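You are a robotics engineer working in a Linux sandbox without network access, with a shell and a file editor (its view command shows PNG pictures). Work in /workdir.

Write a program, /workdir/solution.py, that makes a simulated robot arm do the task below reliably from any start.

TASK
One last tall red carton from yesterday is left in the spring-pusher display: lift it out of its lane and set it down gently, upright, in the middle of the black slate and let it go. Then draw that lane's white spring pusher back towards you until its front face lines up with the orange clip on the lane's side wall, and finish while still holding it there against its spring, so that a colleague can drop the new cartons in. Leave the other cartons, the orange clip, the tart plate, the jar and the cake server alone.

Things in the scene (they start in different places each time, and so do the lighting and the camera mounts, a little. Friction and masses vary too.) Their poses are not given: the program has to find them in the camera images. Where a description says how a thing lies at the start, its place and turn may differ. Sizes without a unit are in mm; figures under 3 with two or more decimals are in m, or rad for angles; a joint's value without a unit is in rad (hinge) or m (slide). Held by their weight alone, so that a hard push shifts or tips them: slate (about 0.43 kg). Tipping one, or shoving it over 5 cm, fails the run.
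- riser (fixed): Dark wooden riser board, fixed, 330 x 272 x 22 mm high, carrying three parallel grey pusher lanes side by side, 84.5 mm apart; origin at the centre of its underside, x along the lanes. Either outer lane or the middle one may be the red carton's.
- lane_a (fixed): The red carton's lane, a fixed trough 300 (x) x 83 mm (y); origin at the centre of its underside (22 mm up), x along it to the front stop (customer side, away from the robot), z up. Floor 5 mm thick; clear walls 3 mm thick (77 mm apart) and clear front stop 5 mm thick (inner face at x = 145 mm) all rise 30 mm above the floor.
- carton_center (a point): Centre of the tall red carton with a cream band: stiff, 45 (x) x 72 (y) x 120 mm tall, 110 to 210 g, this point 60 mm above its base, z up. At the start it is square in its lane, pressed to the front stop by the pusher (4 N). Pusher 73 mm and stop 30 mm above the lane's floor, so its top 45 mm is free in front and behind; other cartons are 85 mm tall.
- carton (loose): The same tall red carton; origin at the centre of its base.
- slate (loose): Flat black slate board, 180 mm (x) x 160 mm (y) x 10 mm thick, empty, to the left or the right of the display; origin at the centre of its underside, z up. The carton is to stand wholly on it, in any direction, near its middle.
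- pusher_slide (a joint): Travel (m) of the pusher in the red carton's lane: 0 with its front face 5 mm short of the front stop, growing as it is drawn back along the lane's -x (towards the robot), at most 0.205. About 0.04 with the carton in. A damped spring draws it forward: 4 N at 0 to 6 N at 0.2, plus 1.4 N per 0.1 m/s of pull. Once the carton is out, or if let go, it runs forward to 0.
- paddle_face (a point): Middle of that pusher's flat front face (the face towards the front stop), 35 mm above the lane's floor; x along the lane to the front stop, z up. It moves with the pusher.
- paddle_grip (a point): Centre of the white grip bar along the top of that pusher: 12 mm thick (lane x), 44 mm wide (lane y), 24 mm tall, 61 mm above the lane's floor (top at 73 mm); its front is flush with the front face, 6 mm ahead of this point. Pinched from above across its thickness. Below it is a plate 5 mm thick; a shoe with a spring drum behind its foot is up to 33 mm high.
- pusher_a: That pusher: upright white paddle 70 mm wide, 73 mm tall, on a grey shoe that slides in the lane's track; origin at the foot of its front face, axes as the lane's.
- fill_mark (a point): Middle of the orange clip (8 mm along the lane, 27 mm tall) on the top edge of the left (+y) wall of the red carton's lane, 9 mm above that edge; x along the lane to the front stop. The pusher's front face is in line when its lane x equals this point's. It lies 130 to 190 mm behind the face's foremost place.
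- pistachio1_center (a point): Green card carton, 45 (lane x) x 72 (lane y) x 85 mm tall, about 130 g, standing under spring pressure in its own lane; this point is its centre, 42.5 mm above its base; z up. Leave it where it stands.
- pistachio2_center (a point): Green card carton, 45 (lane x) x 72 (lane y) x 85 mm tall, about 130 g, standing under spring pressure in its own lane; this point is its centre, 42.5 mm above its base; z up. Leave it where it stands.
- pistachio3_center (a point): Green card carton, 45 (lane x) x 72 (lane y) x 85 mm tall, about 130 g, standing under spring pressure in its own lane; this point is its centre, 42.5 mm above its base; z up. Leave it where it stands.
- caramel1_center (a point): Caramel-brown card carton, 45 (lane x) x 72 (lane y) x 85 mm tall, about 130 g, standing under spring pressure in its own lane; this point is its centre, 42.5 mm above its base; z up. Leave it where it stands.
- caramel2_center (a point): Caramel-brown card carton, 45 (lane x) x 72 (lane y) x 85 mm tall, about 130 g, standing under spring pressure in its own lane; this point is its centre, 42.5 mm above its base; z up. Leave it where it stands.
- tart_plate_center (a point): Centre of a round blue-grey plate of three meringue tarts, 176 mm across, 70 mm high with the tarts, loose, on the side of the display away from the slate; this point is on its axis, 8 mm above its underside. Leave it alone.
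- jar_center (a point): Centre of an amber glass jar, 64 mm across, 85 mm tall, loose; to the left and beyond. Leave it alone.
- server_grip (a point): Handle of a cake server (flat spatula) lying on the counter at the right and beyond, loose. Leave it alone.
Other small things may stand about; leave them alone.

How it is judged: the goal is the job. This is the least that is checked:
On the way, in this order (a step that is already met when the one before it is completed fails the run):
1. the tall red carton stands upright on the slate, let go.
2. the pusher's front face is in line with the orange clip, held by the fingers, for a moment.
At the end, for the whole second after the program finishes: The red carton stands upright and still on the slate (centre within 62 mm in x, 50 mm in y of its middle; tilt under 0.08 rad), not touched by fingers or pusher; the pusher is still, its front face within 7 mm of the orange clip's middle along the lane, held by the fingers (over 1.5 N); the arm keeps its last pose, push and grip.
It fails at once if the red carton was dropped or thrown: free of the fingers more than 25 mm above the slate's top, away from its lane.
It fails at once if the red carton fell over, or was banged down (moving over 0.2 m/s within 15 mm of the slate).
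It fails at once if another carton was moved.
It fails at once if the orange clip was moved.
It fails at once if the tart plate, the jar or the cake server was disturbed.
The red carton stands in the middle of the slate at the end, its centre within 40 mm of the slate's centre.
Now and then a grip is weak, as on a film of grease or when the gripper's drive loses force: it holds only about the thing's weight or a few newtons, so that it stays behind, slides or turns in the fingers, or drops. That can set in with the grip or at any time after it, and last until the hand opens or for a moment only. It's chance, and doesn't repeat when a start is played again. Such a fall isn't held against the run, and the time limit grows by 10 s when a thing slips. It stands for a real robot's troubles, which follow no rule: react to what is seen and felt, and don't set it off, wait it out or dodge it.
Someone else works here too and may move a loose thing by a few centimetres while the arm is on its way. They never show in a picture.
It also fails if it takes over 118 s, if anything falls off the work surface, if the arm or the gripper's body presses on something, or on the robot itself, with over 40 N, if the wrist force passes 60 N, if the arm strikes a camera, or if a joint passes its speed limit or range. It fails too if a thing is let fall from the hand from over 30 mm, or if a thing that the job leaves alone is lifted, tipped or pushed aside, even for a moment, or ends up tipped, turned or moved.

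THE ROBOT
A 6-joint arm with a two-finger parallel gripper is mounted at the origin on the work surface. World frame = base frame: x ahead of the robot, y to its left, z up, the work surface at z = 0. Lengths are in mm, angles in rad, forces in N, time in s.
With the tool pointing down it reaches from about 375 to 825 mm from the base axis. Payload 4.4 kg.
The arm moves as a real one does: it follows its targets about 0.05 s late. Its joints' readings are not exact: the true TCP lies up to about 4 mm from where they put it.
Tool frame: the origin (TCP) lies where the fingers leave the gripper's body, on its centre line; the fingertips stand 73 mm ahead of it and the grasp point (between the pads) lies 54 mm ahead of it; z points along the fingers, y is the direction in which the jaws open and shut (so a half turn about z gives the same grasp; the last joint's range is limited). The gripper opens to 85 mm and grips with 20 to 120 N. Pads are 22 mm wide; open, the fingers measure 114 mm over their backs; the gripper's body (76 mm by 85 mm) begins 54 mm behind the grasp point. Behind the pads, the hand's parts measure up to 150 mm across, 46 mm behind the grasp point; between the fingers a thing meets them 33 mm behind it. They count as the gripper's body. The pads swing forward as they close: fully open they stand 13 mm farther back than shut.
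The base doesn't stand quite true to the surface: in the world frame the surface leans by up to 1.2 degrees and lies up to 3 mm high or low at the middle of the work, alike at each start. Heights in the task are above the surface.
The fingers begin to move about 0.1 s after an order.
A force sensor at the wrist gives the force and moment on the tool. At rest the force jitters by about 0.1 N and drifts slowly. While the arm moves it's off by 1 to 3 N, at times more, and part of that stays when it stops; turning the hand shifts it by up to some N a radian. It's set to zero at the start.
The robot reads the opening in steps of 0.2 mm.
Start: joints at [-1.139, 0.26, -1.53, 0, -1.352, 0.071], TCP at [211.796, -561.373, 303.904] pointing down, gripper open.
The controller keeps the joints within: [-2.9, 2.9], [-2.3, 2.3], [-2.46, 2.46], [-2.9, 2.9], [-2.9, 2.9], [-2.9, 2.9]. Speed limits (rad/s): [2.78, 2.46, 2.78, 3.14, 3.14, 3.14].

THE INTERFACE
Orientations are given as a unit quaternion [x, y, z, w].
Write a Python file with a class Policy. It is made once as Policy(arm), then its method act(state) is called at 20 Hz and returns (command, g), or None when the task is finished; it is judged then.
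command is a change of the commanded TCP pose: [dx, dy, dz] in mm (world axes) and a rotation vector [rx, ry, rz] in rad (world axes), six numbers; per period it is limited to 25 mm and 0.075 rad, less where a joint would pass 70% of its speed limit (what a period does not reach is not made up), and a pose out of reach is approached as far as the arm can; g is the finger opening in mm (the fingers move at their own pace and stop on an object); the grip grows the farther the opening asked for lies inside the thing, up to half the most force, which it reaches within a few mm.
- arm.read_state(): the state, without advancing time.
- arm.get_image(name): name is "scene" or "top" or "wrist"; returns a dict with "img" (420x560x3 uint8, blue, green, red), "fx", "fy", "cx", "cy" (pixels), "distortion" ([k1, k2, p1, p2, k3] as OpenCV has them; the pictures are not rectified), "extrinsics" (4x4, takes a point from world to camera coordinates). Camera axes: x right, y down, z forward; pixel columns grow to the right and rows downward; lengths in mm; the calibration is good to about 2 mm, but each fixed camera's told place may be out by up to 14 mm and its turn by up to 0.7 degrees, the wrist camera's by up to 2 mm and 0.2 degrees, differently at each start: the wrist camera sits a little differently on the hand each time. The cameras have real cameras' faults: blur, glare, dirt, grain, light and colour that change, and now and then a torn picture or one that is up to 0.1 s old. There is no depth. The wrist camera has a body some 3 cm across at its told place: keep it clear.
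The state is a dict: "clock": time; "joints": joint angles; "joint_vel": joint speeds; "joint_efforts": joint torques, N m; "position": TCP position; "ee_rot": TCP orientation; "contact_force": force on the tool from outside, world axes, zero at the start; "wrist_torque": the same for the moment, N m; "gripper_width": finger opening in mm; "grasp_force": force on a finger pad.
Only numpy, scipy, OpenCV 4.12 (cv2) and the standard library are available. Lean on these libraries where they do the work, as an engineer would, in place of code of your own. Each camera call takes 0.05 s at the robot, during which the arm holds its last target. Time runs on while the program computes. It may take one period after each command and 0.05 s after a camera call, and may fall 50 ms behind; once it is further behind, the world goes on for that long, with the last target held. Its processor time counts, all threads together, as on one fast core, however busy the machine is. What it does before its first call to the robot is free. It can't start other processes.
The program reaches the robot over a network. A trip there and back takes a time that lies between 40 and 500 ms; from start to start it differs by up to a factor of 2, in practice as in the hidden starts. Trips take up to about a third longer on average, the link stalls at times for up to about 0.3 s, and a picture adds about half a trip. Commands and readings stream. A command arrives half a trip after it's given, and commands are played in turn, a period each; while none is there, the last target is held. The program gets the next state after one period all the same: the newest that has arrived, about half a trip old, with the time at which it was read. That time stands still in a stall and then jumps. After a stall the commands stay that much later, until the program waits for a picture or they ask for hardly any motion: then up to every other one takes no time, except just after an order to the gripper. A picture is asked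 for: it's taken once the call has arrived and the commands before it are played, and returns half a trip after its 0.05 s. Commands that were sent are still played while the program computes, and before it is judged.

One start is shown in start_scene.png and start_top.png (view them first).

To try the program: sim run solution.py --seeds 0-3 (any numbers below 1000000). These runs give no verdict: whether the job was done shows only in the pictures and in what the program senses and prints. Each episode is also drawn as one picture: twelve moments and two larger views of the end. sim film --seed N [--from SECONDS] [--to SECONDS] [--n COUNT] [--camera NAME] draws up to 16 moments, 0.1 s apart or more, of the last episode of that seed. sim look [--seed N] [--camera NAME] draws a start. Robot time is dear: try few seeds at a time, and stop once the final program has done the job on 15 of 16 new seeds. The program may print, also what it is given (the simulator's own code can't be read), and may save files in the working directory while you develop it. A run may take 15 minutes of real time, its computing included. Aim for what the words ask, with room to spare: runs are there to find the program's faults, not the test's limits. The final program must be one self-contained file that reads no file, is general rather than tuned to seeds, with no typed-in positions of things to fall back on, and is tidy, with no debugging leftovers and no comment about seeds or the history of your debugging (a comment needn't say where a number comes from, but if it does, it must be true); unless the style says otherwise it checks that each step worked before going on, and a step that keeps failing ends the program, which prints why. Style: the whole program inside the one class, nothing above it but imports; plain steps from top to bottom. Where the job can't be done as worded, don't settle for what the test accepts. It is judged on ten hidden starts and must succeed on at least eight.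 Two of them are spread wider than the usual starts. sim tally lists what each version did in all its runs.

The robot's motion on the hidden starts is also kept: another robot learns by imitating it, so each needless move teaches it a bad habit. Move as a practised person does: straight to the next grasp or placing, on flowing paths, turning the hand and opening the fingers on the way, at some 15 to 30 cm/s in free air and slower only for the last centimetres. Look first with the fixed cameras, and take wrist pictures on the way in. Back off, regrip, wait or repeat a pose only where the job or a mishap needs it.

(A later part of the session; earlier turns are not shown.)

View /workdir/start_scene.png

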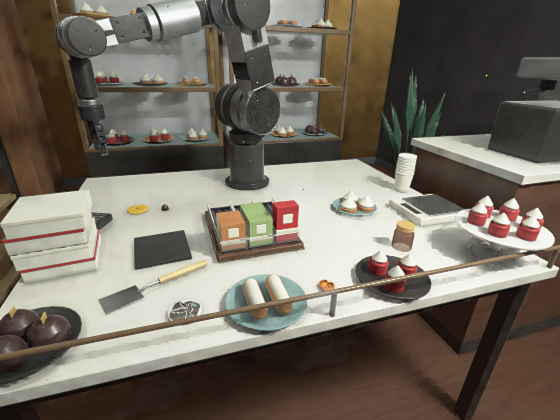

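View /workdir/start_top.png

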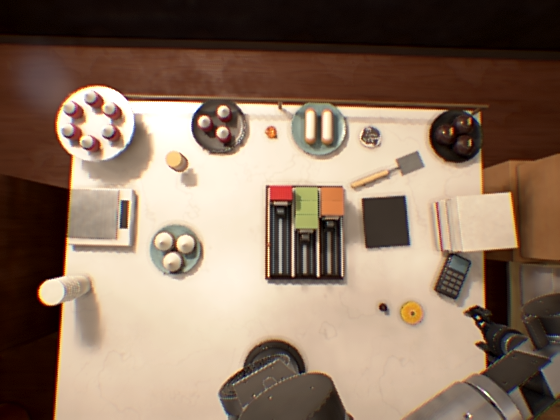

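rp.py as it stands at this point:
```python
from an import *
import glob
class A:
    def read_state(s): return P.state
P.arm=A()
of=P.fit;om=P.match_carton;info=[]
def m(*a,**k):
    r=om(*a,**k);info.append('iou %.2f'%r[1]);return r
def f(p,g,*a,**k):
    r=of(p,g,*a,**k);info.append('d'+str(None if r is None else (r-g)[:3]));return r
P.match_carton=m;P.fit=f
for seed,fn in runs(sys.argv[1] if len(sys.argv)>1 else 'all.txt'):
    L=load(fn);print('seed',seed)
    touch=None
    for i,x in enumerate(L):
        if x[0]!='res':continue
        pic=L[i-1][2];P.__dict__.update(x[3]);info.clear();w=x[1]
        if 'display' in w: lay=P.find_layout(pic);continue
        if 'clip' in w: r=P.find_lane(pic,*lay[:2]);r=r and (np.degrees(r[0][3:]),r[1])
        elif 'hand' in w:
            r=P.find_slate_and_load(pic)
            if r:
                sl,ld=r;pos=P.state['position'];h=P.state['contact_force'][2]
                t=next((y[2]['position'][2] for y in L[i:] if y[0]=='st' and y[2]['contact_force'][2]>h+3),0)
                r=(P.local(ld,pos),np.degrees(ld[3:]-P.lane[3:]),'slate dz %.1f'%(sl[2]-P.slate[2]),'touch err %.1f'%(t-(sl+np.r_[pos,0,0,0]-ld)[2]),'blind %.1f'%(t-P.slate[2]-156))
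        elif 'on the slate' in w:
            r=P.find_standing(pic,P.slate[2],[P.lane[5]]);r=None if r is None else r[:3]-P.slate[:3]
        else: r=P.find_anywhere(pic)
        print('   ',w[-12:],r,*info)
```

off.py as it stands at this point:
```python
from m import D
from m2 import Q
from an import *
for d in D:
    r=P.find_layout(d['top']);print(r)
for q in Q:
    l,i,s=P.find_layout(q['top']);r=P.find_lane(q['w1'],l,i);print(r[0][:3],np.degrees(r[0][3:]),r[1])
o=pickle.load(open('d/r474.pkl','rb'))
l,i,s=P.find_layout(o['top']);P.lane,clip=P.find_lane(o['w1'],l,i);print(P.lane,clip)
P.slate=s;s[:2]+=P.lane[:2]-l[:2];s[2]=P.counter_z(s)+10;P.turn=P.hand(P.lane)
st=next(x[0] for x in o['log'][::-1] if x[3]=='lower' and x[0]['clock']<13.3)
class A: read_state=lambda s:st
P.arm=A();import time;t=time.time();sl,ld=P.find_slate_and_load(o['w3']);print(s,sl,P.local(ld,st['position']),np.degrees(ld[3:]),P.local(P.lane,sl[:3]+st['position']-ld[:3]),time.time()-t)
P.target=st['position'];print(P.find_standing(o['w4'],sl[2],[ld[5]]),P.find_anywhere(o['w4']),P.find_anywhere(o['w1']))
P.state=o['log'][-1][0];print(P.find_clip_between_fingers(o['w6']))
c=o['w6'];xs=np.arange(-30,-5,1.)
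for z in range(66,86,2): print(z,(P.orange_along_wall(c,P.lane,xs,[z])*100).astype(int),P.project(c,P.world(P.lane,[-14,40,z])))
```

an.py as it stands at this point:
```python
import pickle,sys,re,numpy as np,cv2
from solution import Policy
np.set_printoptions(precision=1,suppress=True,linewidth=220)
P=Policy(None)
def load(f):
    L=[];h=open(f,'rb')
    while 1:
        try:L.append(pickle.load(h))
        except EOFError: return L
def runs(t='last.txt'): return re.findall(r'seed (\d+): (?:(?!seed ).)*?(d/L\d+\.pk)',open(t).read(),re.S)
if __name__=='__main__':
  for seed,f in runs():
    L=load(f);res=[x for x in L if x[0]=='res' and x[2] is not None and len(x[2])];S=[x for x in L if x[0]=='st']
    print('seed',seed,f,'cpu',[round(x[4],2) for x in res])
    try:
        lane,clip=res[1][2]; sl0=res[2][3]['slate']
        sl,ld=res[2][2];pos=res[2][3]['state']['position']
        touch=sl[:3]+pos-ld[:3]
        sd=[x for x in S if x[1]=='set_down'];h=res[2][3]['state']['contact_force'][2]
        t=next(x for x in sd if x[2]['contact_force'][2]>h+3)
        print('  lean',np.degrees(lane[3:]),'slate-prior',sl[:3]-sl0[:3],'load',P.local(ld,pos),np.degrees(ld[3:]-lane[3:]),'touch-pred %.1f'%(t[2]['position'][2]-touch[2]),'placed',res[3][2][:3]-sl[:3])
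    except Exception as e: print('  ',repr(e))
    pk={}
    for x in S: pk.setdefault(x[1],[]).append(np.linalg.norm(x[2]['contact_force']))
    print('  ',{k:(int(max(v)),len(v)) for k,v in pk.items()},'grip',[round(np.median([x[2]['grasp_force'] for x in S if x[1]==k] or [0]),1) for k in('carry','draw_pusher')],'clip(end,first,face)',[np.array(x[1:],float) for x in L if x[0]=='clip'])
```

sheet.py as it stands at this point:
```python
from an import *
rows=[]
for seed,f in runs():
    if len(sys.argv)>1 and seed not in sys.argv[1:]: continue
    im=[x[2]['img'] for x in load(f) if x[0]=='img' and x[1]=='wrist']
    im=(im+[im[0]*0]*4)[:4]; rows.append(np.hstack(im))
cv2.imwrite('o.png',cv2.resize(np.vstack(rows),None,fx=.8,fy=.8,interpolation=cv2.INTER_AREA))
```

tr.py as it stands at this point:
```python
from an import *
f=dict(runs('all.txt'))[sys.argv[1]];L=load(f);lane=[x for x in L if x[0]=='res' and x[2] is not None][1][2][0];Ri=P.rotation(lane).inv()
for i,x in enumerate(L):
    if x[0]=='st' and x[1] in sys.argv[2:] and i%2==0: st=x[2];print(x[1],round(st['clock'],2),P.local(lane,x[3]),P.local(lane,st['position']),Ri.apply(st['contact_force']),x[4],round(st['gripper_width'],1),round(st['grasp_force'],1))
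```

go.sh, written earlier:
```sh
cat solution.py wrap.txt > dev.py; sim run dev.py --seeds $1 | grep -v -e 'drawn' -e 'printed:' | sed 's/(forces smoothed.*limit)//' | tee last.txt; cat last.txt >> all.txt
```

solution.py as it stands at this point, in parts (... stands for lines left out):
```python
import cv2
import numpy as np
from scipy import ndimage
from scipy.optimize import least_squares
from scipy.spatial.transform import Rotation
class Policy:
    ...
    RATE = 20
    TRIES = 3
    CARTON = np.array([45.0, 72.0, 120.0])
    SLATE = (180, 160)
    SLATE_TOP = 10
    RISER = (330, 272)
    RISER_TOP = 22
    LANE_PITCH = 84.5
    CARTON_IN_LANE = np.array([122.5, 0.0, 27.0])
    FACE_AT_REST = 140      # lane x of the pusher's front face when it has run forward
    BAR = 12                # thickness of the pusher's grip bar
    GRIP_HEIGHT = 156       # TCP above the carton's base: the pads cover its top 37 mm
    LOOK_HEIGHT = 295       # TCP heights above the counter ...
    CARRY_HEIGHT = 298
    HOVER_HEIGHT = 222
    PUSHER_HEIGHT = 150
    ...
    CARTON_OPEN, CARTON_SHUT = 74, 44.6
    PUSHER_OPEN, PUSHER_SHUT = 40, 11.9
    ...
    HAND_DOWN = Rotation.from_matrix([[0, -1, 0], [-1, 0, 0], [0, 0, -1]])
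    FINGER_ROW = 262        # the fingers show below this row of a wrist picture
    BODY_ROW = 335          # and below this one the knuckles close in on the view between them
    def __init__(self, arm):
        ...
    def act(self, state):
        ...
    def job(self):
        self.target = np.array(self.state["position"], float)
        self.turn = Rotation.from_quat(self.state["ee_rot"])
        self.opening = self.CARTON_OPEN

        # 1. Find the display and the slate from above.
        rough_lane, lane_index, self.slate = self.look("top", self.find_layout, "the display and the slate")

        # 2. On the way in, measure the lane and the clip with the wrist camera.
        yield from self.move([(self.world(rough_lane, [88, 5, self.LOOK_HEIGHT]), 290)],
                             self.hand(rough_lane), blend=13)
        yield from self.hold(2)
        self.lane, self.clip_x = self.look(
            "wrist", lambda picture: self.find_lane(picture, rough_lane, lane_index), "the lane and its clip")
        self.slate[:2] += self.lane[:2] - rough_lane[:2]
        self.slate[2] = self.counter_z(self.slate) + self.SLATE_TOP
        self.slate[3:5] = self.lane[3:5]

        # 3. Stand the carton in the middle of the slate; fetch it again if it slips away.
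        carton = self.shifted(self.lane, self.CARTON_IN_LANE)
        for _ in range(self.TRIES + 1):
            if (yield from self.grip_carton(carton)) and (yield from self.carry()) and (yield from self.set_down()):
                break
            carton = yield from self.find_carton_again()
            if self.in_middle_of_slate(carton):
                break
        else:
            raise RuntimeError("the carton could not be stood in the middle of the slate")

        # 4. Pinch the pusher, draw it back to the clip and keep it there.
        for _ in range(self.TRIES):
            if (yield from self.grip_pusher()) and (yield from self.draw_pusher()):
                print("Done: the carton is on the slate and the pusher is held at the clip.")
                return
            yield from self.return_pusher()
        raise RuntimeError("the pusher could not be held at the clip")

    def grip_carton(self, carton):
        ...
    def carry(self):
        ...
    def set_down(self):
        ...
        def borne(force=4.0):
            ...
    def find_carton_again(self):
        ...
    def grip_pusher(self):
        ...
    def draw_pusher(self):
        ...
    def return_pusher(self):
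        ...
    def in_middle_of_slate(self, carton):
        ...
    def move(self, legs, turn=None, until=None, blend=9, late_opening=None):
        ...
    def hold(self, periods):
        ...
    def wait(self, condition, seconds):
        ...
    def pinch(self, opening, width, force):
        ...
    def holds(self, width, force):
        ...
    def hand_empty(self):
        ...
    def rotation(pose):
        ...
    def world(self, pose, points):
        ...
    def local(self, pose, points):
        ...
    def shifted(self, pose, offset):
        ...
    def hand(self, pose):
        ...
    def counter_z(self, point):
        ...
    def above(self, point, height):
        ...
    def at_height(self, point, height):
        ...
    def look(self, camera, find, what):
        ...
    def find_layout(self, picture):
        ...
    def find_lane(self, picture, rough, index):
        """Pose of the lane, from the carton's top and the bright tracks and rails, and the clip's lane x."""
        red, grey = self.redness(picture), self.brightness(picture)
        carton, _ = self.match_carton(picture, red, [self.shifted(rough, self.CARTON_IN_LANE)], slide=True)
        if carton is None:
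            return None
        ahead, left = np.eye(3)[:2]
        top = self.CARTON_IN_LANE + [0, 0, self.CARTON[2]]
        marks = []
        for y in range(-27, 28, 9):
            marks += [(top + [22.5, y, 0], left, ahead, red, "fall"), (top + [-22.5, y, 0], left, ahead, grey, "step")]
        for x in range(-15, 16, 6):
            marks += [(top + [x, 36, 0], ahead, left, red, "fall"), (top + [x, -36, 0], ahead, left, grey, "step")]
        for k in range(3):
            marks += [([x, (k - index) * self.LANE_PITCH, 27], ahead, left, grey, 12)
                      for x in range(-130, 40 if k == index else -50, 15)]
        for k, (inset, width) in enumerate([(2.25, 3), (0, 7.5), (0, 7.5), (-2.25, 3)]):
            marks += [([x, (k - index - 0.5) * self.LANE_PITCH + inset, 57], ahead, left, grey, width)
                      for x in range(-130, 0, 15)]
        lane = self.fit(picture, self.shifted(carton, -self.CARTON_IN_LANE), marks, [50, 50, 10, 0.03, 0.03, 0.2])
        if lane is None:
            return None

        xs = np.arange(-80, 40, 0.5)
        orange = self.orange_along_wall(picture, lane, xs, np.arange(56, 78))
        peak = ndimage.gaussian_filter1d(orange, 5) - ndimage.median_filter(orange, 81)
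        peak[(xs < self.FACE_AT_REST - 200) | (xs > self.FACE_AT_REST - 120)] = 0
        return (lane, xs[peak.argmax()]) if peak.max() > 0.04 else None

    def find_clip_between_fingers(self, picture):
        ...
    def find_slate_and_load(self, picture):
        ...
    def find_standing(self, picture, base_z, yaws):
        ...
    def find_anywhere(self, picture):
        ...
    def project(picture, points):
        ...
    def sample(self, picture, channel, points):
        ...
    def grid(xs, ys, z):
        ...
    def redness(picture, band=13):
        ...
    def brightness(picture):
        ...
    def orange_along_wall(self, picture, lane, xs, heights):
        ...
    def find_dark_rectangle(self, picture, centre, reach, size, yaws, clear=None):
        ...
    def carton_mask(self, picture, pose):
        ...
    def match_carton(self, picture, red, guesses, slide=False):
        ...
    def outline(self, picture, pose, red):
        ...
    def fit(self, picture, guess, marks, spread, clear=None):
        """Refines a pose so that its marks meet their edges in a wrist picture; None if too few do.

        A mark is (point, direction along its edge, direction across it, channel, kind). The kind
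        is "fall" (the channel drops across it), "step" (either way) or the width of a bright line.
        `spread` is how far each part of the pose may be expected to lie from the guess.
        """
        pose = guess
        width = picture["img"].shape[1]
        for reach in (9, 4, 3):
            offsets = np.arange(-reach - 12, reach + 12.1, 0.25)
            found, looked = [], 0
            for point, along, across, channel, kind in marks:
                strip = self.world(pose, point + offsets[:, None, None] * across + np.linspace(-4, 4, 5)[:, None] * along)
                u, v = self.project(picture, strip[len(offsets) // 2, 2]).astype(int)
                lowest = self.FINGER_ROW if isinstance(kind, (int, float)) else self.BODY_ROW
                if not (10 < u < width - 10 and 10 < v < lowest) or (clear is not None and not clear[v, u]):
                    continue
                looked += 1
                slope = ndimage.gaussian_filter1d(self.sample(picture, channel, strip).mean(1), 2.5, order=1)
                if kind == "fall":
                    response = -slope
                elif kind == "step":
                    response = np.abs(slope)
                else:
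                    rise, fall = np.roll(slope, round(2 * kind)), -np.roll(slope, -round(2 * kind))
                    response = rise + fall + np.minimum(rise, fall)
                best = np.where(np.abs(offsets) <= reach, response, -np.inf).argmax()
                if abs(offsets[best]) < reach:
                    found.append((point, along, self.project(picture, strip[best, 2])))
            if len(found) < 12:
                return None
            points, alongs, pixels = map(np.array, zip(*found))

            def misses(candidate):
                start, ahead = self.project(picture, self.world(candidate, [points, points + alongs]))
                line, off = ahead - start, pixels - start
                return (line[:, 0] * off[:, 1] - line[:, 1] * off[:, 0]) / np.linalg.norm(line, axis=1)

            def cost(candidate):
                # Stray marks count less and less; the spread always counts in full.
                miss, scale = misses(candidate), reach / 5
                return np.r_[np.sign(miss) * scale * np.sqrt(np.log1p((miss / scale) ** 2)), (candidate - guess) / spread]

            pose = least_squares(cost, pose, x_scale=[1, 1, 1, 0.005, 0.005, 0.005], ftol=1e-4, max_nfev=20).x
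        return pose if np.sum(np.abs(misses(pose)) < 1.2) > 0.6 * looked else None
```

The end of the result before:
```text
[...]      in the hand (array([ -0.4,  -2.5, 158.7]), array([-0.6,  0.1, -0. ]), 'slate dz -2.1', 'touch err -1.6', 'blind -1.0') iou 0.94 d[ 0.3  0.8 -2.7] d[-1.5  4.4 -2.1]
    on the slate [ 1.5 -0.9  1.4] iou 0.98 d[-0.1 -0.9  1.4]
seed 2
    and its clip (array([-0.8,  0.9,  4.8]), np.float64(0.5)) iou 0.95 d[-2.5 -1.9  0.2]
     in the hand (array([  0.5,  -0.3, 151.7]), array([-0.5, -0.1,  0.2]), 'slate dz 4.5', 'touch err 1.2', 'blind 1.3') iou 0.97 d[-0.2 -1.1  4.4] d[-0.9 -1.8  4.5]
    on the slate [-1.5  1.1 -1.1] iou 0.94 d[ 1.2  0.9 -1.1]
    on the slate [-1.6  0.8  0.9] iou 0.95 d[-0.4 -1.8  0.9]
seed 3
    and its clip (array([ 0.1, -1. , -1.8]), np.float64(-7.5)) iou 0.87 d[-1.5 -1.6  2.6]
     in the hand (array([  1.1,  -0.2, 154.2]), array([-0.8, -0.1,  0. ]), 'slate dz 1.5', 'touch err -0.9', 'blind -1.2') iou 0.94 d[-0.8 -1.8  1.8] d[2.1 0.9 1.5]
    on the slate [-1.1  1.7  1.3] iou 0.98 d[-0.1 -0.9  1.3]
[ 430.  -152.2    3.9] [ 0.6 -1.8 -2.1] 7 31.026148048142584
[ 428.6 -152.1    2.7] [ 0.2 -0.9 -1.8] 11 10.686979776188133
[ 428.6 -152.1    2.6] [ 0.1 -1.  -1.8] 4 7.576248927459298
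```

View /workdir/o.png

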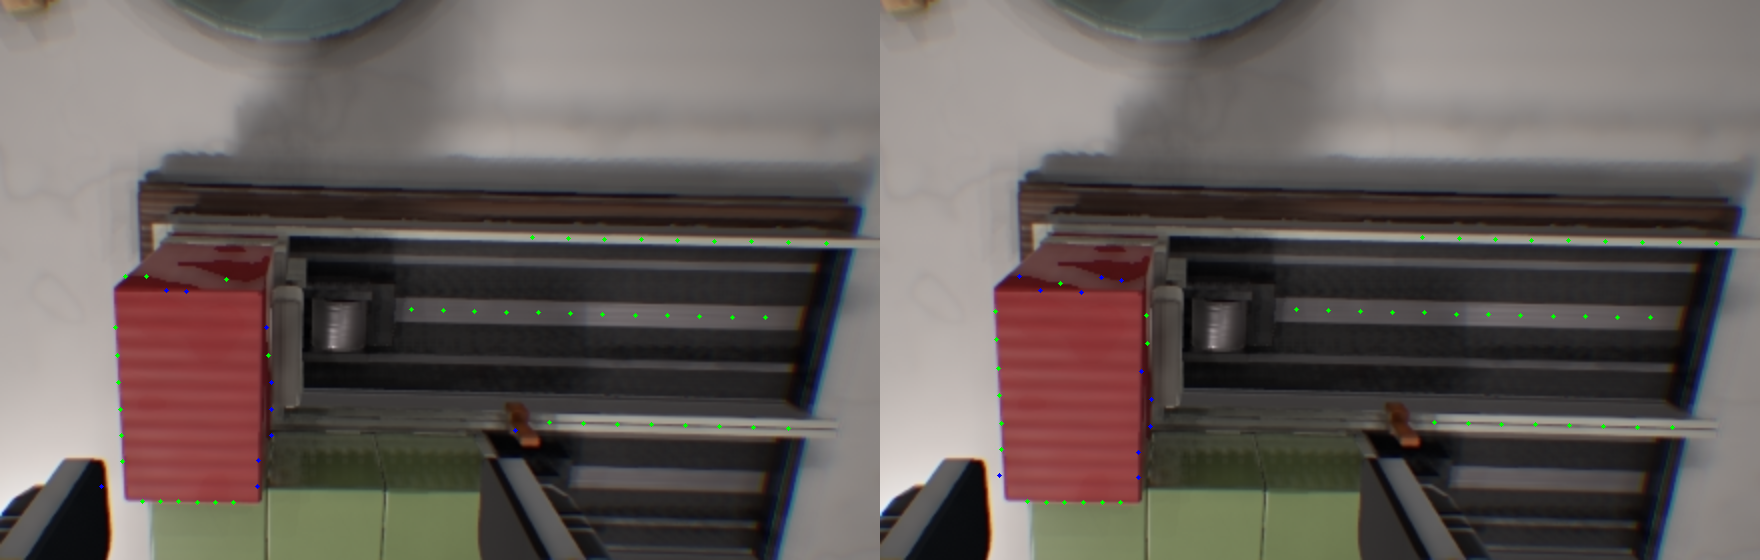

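```bash
cd /workdir; python3 - <<'E'
s=open('solution.py').read()
a=s.index("        top = self.CARTON_IN_LANE + [0, 0, self.CARTON[2]]");b=s.index("        for k in range(3):\n            marks += [([x, (k")
s=s[:a]+"""        marks = [(self.CARTON_IN_LANE + point, *rest) for point, *rest in self.outline(picture, carton, red) if point[2] > 55]
"""+s[b:]
s=s.replace("""        carton, _ = self.match_carton(picture, red, [self.shifted(rough, self.CARTON_IN_LANE)], slide=True)
""","""        guess = self.shifted(np.r_[rough[:3], self.LEAN, rough[5]], self.CARTON_IN_LANE)
        carton, _ = self.match_carton(picture, red, [guess], slide=True)
""").replace("[50, 50, 10, 0.03, 0.03, 0.2]","[50, 50, 10, 0.007, 0.007, 0.2]").replace("[88, 5, self","[118, 8, self").replace("(9, 4, 3)","(12, 5, 3)")
s=s.replace("""    BAR = 12 ""","""    LEAN = (-0.011, 0.010)  # of the counter about x and y, as the wrist camera measures it on average
    BAR = 12 """)
s=s.replace("""                elif kind == "step":
                    response = np.abs(slope)
""","").replace("""The kind
        is "fall" (the channel drops across it), "step" (either way) or the width of a bright line.""","""The kind
        is "fall" (the channel drops across it) or the width of a bright line.""").replace("""self.FINGER_ROW if isinstance(kind, (int, float)) else self.BODY_ROW""","""self.BODY_ROW if kind == "fall" else self.FINGER_ROW""").replace("from the carton's top and","from the carton's outline and")
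open('solution.py','w').write(s)
E
python3 rp.py | grep clip; python3 off.py | sed -n 13,19p; bash go.sh 4-11; python3 an.py; python3 sheet.py 4 5 9 11
```

View /workdir/o.png

```text
    and its clip (array([-0.6,  0.4,  8.6]), np.float64(-14.0)) iou 0.93 d[-0.9 -1.   1.5]
    and its clip (array([-0.6,  0.4, -1.7]), np.float64(-5.0)) iou 0.87 d[-2.3  2.  -0.7]
    and its clip (array([-0.6,  0.5,  4.7]), np.float64(0.0)) iou 0.93 d[-0.9 -1.6  0.5]
    and its clip (array([-0.6,  0.6, -1.3]), np.float64(-7.0)) iou 0.86 d[-3.2 -1.   1. ]
[548.1 124.3  -0.6] [-0.5  0.4 -1.6] -5.5
[ 455.9 -202.8    1. ] [-0.7  0.6  4.7] -0.5
[ 426.3 -152.3    1.6] [-0.6  0.6 -1.3] -7.0
[ 474.8 -205.9    1.6] [-0.5  0.5  8.7] -14.0
[535.1 -19.6  -2. ] [-0.6  0.6 -2.4] -26.5
[454.4 118.1  -2. ] [-0.5  0.5 -2.5] 8.0
[ 474.9 -205.9    1.3   -0.     0.     0.2] -14.0
seed 4: ran (21.16 s, 0.53 s of it while the program computed)
  peaks : {'wrist_N': 35.64, 'joint_speed': 0.24}
    d/L13801689.pk
    Done: the carton is on the slate and the pusher is held at the clip.
seed 5: ran (23.73 s, 0.5 s of it while the program computed)
  peaks : {'wrist_N': 33.11, 'joint_speed': 0.25}
    d/L13801887.pk
    Done: the carton is on the slate and the pusher is held at the clip.
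seed 6: ran (26.76 s, 0.49 s of it while the program computed)
  peaks : {'wrist_N': 36.09, 'joint_speed': 0.24}
    d/L13801983.pk
    MISS the carton upright on the slate
    MISS the carton upright on the slate
    Done: the carton is on the slate and the pusher is held at the clip.
seed 7: ran (25.19 s, 0.48 s of it while the program computed)
  peaks : {'wrist_N': 36.5, 'joint_speed': 0.2}
    d/L13801861.pk
    Done: the carton is on the slate and the pusher is held at the clip.
seed 8: ran (24.04 s, 0.45 s of it while the program computed)
  peaks : {'wrist_N': 25.82, 'joint_speed': 0.24}; upsets: ['slate was moved 16 mm at 10.2 s']
    d/L13818680.pk
    Done: the carton is on the slate and the pusher is held at the clip.
seed 9: ran (26.2 s, 0.47 s of it while the program computed)
  peaks : {'wrist_N': 30.4, 'joint_speed': 0.22}; upsets: ['slate was moved 22 mm at 11.5 s']
    d/L13821034.pk
    Done: the carton is on the slate and the pusher is held at the clip.
seed 10: ran (23.78 s, 0.53 s of it while the program computed)
  peaks : {'wrist_N': 33.54, 'joint_speed': 0.25}
    d/L13822338.pk
    Done: the carton is on the slate and the pusher is held at the clip.
seed 11: ran (35.69 s, 0.53 s of it while the program computed)
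  peaks : {'wrist_N': 40.18, 'joint_speed': 0.21}
    d/L13824350.pk
    The pusher is not held as it should be; taking it again.
    Done: the carton is on the slate and the pusher is held at the clip.
8 run
seed 4 d/L13801689.pk cpu [0.29, 0.06, 0.09, 0.03]
  lean [-0.5  0.4 -2.5] slate-prior [ 5.  -9.1 -4.2] load [  0.8  -1.7 153.3] [-0.5 -0.1  0. ] touch-pred 2.1 placed [ 1.2 -0.2  1. ]
   {'move': (3, 62), 'hold': (1, 2), 'grip_carton': (14, 39), 'carry': (17, 58), 'set_down': (39, 44), 'grip_pusher': (32, 73), 'draw_pusher': (21, 45), '': (14, 1)} grip [np.float64(18.9), np.float64(8.6)] clip(end,first,face) [array([-25.5, -25.5, -25.8])]
seed 5 d/L13801887.pk cpu [0.26, 0.06, 0.09, 0.04]
  lean [-0.4  0.5 -2.5] slate-prior [-0.4 -4.3 -1.8] load [  1.5  -2.1 155.9] [-1.  -0.1 -0.1] touch-pred -1.2 placed [0.3 1.6 1.8]
   {'move': (2, 67), 'hold': (1, 2), 'grip_carton': (1, 44), 'carry': (19, 52), 'set_down': (32, 61), 'grip_pusher': (29, 72), 'draw_pusher': (23, 45), '': (14, 1)} grip [np.float64(19.5), np.float64(9.0)] clip(end,first,face) [array([7.4, 8. , 8.2])]
seed 6 d/L13801983.pk cpu [0.26, 0.07, 0.09, 0.03]
  lean [-0.6  0.5  2.8] slate-prior [-1.5  3.  -3.1] load [  1.   -1.5 154.3] [-0.4 -0.1 -0. ] touch-pred 1.2 placed [ 0.5 -0.6  1.5]
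   {'move': (2, 58), 'hold': (0, 2), 'grip_carton': (7, 44), 'carry': (21, 56), 'set_down': (38, 49), 'grip_pusher': (31, 76), 'draw_pusher': (17, 67), '': (11, 1)} grip [np.float64(17.5), np.float64(6.8)] clip(end,first,face) [array([-20.8, -14.5, -14.8]), array([-15. , -17.6, -14.8])]
seed 7 d/L13801861.pk cpu [0.26, 0.07, 0.09, 0.03]
  lean [-0.5  0.4  7.8] slate-prior [ 9.   9.2 -1. ] load [  0.3  -1.1 159.1] [-0.6 -0.   0. ] touch-pred -1.4 placed [0.2 1.2 1.8]
   {'move': (2, 55), 'hold': (1, 2), 'grip_carton': (10, 44), 'carry': (15, 71), 'set_down': (36, 62), 'grip_pusher': (25, 91), 'draw_pusher': (27, 52), '': (16, 1)} grip [np.float64(15.2), np.float64(10.2)] clip(end,first,face) [array([-48.5, -47.5, -47. ])]
seed 8 d/L13818680.pk cpu [0.27, 0.07, 0.09, 0.03]
  lean [-0.5  0.3 -2.4] slate-prior [11.6 19.7 -2.8] load [  0.2  -1.  156.9] [-1.  -0.1  0. ] touch-pred -0.1 placed [1.  2.1 2. ]
   {'move': (3, 57), 'hold': (2, 2), 'grip_carton': (2, 44), 'carry': (14, 58), 'set_down': (23, 57), 'grip_pusher': (18, 78), 'draw_pusher': (21, 52), '': (10, 1)} grip [np.float64(16.3), np.float64(7.2)] clip(end,first,face) [array([-28.3, -28.5, -27.1])]
seed 9 d/L13821034.pk cpu [0.26, 0.06, 0.1, 0.03]
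  lean [-0.6  0.6  8.8] slate-prior [-11.9 -16.5  -2.9] load [  1.7  -2.2 155.7] [-0.6 -0.1 -0. ] touch-pred -1.7 placed [ 0.9 -1.5  2.1]
   {'move': (2, 73), 'hold': (1, 2), 'grip_carton': (14, 43), 'carry': (20, 73), 'set_down': (22, 62), 'grip_pusher': (17, 95), 'draw_pusher': (27, 50), '': (18, 1)} grip [np.float64(20.1), np.float64(11.0)] clip(end,first,face) [array([-32.7, -31.5, -32.2])]
seed 10 d/L13822338.pk cpu [0.3, 0.06, 0.1, 0.04]
  lean [-0.4  0.5 -7.5] slate-prior [ 2.3 -3.5 -1.6] load [ -0.1  -2.1 157.1] [-0.6 -0.1 -0. ] touch-pred -1.7 placed [ 1.1 -0.6 -0.9]
   {'move': (3, 58), 'hold': (1, 2), 'grip_carton': (2, 44), 'carry': (20, 50), 'set_down': (22, 64), 'grip_pusher': (21, 70), 'draw_pusher': (28, 53), '': (16, 1)} grip [np.float64(17.9), np.float64(10.3)] clip(end,first,face) [array([-43.8, -41.5, -42.5])]
seed 11 d/L13824350.pk cpu [0.3, 0.06, 0.1, 0.04]
  lean [-0.6  0.5  8.8] slate-prior [ 1.   4.6 -4.1] load [  0.6  -2.2 158.4] [-0.4  0.8  0.1] touch-pred -2.2 placed [ 3.1 -1.5  1.3]
   {'move': (3, 53), 'hold': (1, 2), 'grip_carton': (18, 45), 'carry': (20, 58), 'set_down': (12, 64), 'grip_pusher': (34, 131), 'draw_pusher': (40, 129), 'return_pusher': (31, 44), '': (12, 1)} grip [np.float64(17.7), np.float64(11.6)] clip(end,first,face) [array([-21.8, -21.5, -24.8]), array([-21.8, -21.6, -24.8]), array([-21.8, -21.7, -24.8]), array([-21.8, -21.7, -21.3])]
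```

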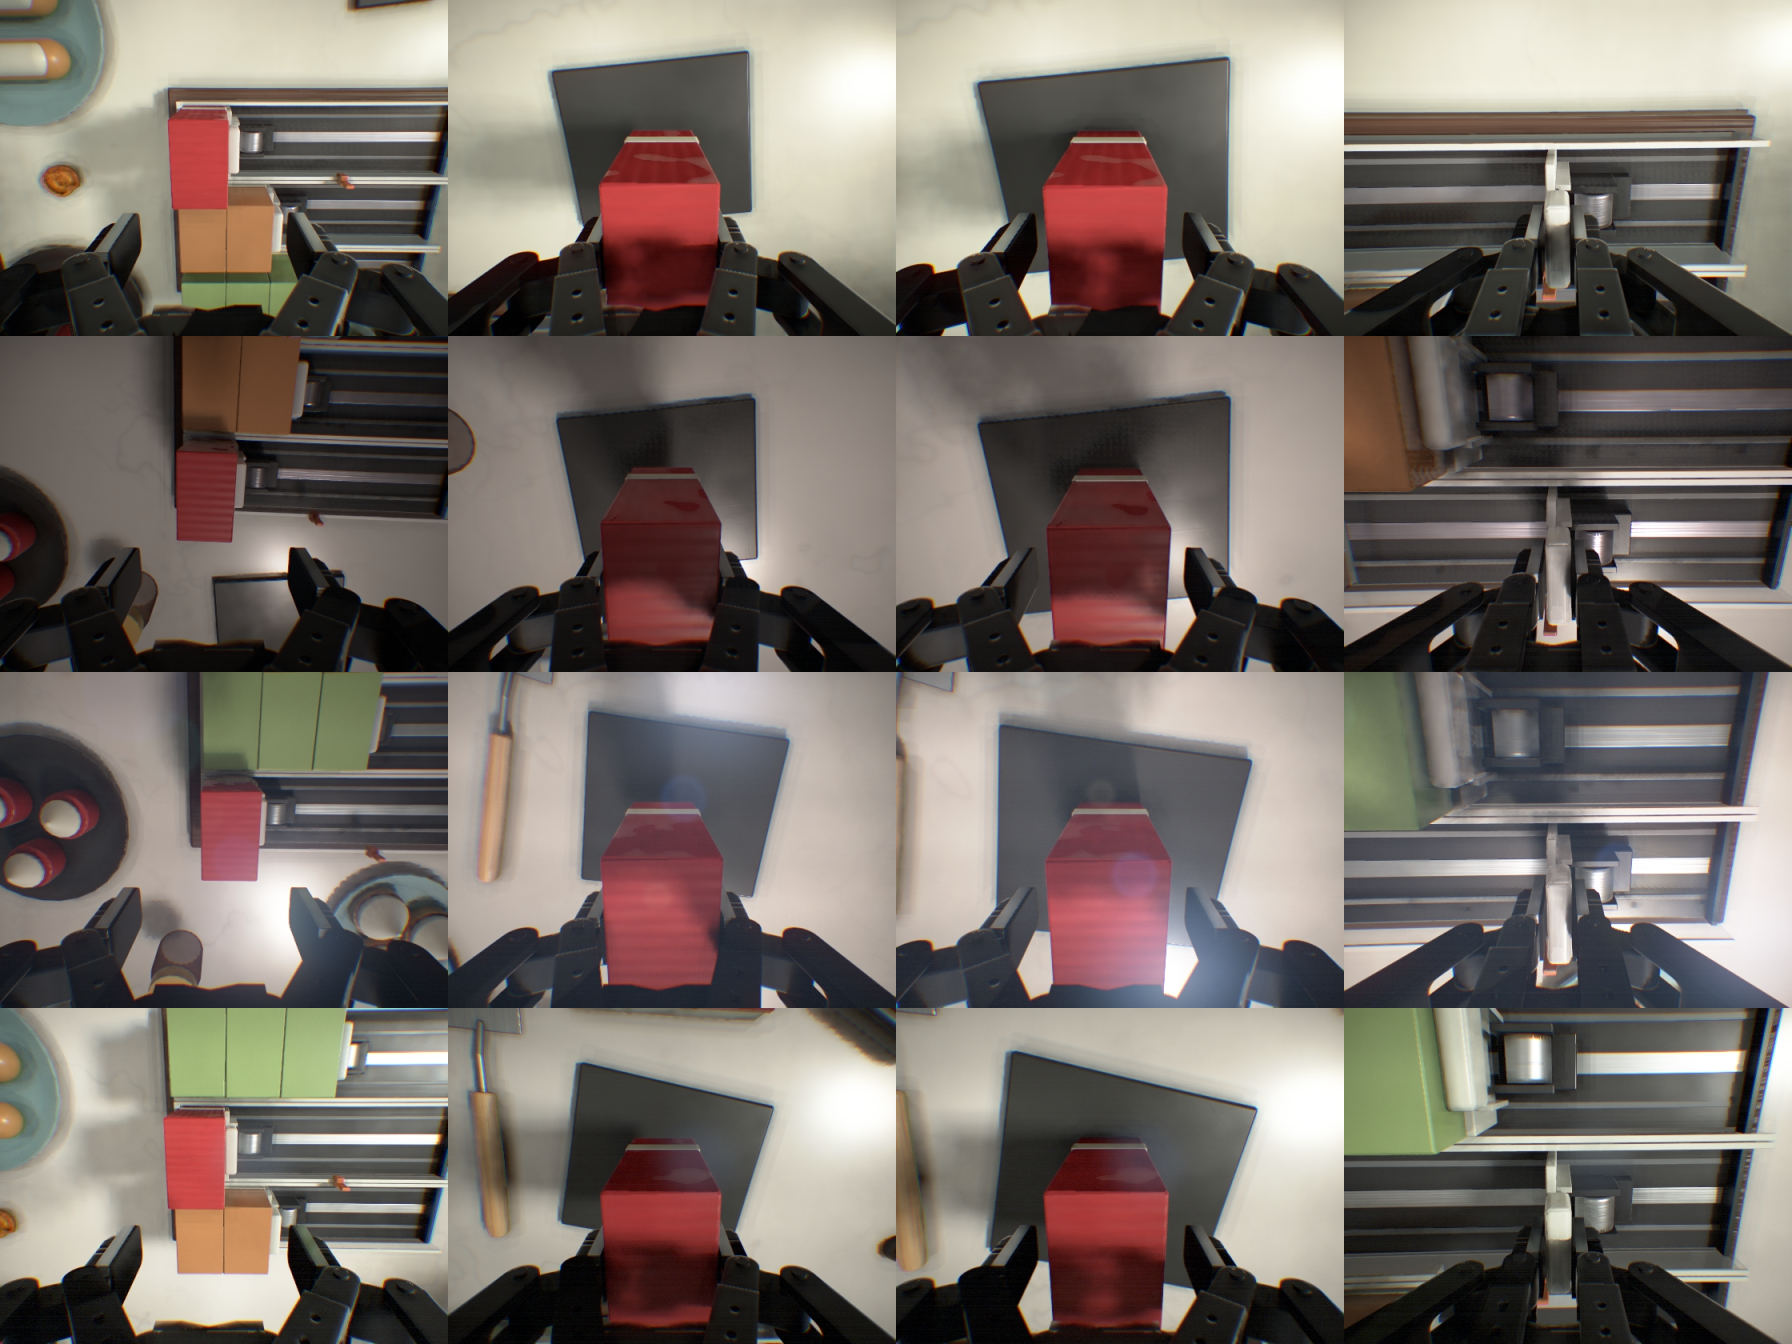

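```bash
cd /workdir; python3 tr.py 11 draw_pusher | head -45; python3 rp.py last.txt | sed -n '/seed 6/,/seed 7/p'; python3 - <<'E'
from an import *
L=load(dict(runs())['6']);im=[x[2]['img'] for x in L if x[0]=='img' and x[1]=='wrist']
ends=[]
for s,f in runs('all.txt')[1:]:
    ends.append(cv2.resize([x[2]['img'] for x in load(f) if x[0]=='img'][-1][320:390,230:300],None,fx=4,fy=4))
ends=(ends+[ends[0]*0]*12)[:12]
cv2.imwrite('o.png',np.vstack([np.hstack([im[2],im[3],im[5]]),np.hstack(ends[:6]),np.hstack(ends[6:])]))
E
```

View /workdir/o.png

```text
draw_pusher 18.93 [131.9  -0.  150. ] [132.6  -0.2 151. ] [3.8 2.7 4.6] 11.9 12.1 8.1
draw_pusher 19.02 [130.7  -0.  150. ] [132.6  -0.3 151.1] [3.7 3.  4.5] 11.9 12.1 8.1
draw_pusher 19.18 [126.3  -0.  150. ] [132.6  -0.3 151.1] [3.7 2.8 4.6] 11.9 12.1 8.1
draw_pusher 19.28 [117.7  -0.  150. ] [132.6  -0.3 151. ] [3.9 3.  4.5] 11.9 12.1 8.1
draw_pusher 19.4 [105.9  -0.  150. ] [132.6  -0.3 151. ] [3.9 2.9 4.5] 11.9 12.1 8.1
draw_pusher 19.5 [ 93.  -0. 150.] [132.6  -0.3 151.1] [3.9 2.9 4.5] 11.9 12.1 8.1
draw_pusher 19.58 [ 80.  -0. 150.] [132.6  -0.3 151. ] [3.9 2.7 4.6] 11.9 12.1 8.1
draw_pusher 19.68 [ 67.  -0. 150.] [132.6  -0.3 151. ] [4.  2.4 6.6] 11.9 12.1 8.3
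draw_pusher 19.78 [ 54.   0. 150.] [131.5  -0.1 150.2] [ 4.6 -1.3 21.8] 11.9 12.1 11.6
draw_pusher 19.88 [ 41.   0. 150.] [127.4  -0.1 147.7] [ 4.1 -0.6 33.1] 11.9 12.1 18.1
draw_pusher 19.88 [ 28.   0. 150.] [127.4  -0.1 147.7] [ 4.1 -0.6 33.1] 11.9 12.1 18.1
draw_pusher 19.97 [ 15.   0. 150.] [120.5  -0.2 145.9] [ 4.5  0.3 39.6] 11.9 12.1 21.7
draw_pusher 20.21 [  2.  -0. 150.] [ 88.5   0.1 145.7] [  6.8 -10.2  -2.3] 11.9 12.1 17.0
draw_pusher 20.26 [-10.2  -0.  150. ] [ 81.5   0.1 145.7] [  6.5 -11.   -8.6] 11.9 12.1 16.4
draw_pusher 20.36 [-19.7   0.  150. ] [ 68.    0.1 145.5] [  6.8 -12.  -11.6] 11.9 12.1 16.4
draw_pusher 20.5 [-25.3  -0.  150. ] [ 49.7   0.2 145.2] [  6.9 -12.1 -14.9] 11.9 12.1 16.3
draw_pusher 20.6 [-27.2   0.  150. ] [ 36.6   0.2 145.1] [  6.8 -15.1 -19.4] 11.9 12.1 16.0
draw_pusher 20.68 [-27.5   0.  150. ] [ 25.7   0.3 145. ] [  7.6 -16.3 -23.8] 11.9 12.1 15.6
draw_pusher 20.78 [-27.5   0.  150. ] [ 12.5   0.4 144.9] [  7.1 -16.2 -25.6] 11.9 12.1 15.5
draw_pusher 20.87 [-27.5   0.  150. ] [  1.6   0.5 144.9] [  7.3 -15.  -26.1] 11.9 12.1 15.3
draw_pusher 20.97 [-27.5   0.  150. ] [-11.1   0.7 145.1] [  7.2 -11.6 -25.3] 11.9 12.1 15.1
draw_pusher 21.0 [-27.5   0.  150. ] [-14.9   0.8 145.2] [  6.9 -11.2 -25.5] 11.9 12.1 14.9
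draw_pusher 21.09 [-27.5   0.  150. ] [-23.8   1.  145.7] [  7.1  -7.5 -25.5] 11.9 12.1 14.1
draw_pusher 21.3 [-27.5   0.  150. ] [-30.8   1.2 146.8] [  6.4  -2.4 -22.2] 11.9 12.1 12.6
draw_pusher 22.22 [-27.5   0.  150. ] [-30.7   1.2 146.8] [  6.1  -2.4 -22.6] 11.9 12.1 12.5
draw_pusher 22.29 [-27.5   0.  150. ] [-30.8   1.2 146.8] [  6.1  -2.3 -22.6] 11.9 12.1 12.5
draw_pusher 22.32 [-27.5  -0.  150. ] [-30.8   1.2 146.8] [  6.2  -2.3 -22.5] 11.9 12.1 12.5
draw_pusher 22.42 [-27.6   0.  150. ] [-30.7   1.2 146.8] [  6.1  -2.6 -22.5] 11.9 12.1 12.5
draw_pusher 22.65 [-27.6  -0.  150. ] [-30.7   1.2 146.8] [  6.1  -2.5 -22.2] 11.9 12.1 12.5
draw_pusher 22.73 [-27.6  -0.  150. ] [-30.8   1.2 146.8] [  6.   -2.5 -22.5] 11.9 12.1 12.5
draw_pusher 22.83 [-27.6  -0.  150. ] [-30.8   1.2 146.8] [  6.2  -2.2 -22.4] 11.9 12.1 12.5
draw_pusher 23.85 [-27.6  -0.  150. ] [-30.7   1.2 146.8] [  6.1  -2.3 -22.6] 11.9 12.1 12.5
draw_pusher 23.95 [-27.6  -0.  150. ] [-30.8   1.2 146.8] [  6.   -2.2 -22.5] 11.9 12.1 12.5
draw_pusher 24.03 [-27.6  -0.  150. ] [-30.8   1.2 146.8] [  5.9  -2.5 -22.6] 11.9 12.1 12.5
draw_pusher 24.13 [-27.7  -0.  150. ] [-30.8   1.2 146.8] [  5.9  -2.4 -22.4] 11.9 12.1 12.5
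draw_pusher 24.25 [-27.7   0.  150. ] [-30.8   1.2 146.8] [  6.2  -2.6 -22.5] 11.9 12.1 12.5
draw_pusher 24.35 [-27.7   0.  150. ] [-30.7   1.2 146.8] [  6.2  -2.6 -22.7] 11.9 12.1 12.5
draw_pusher 24.45 [-27.7   0.  150. ] [-30.8   1.2 146.8] [  6.2  -2.3 -22.5] 11.9 12.1 12.5
draw_pusher 30.28 [132.  -0. 150.] [132.4   0.7 149.8] [3.8 3.  5.3] 11.9 12.1 9.4
draw_pusher 30.4 [131.6  -0.  150. ] [132.4   0.7 149.8] [3.6 2.9 5.1] 11.9 12.1 9.4
draw_pusher 30.5 [129.   0. 150.] [132.4   0.5 149.8] [3.6 8.5 6.1] 11.9 12.1 9.5
draw_pusher 30.62 [122.5   0.  150. ] [132.3   0.5 149.8] [ 3.8 10.6  6.7] 11.9 12.1 9.6
draw_pusher 30.73 [112.1  -0.  150. ] [132.3   0.5 149.8] [ 3.8 10.7  6.9] 11.9 12.1 9.6
draw_pusher 30.82 [ 99.5  -0.  150. ] [132.3   0.5 149.8] [ 3.6 10.8  6.8] 11.9 12.1 9.6
draw_pusher 30.93 [ 86.5   0.  150. ] [132.3   0.5 149.8] [ 3.7 10.7  6.8] 11.9 12.1 9.6
seed 6
    and its clip (array([-0.6,  0.5,  2.8]), np.float64(-14.5)) iou 0.95 d[ 0.2 -3.1  1.1]
     in the hand (array([  1. ,  -1.5, 154.3]), array([-0.4, -0.1, -0. ]), 'slate dz -3.1', 'touch err 1.2', 'blind -3.7') iou 0.90 d[-0.8  0.5  1.7] d[-1.5  3.  -3.1]
    on the slate None iou 0.92 dNone
    on the slate None iou 0.92 dNone
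    on the slate [ 0.5 -0.5  1.5] iou 0.91 d[ 0.3 -4.5  1.5]
seed 7
```

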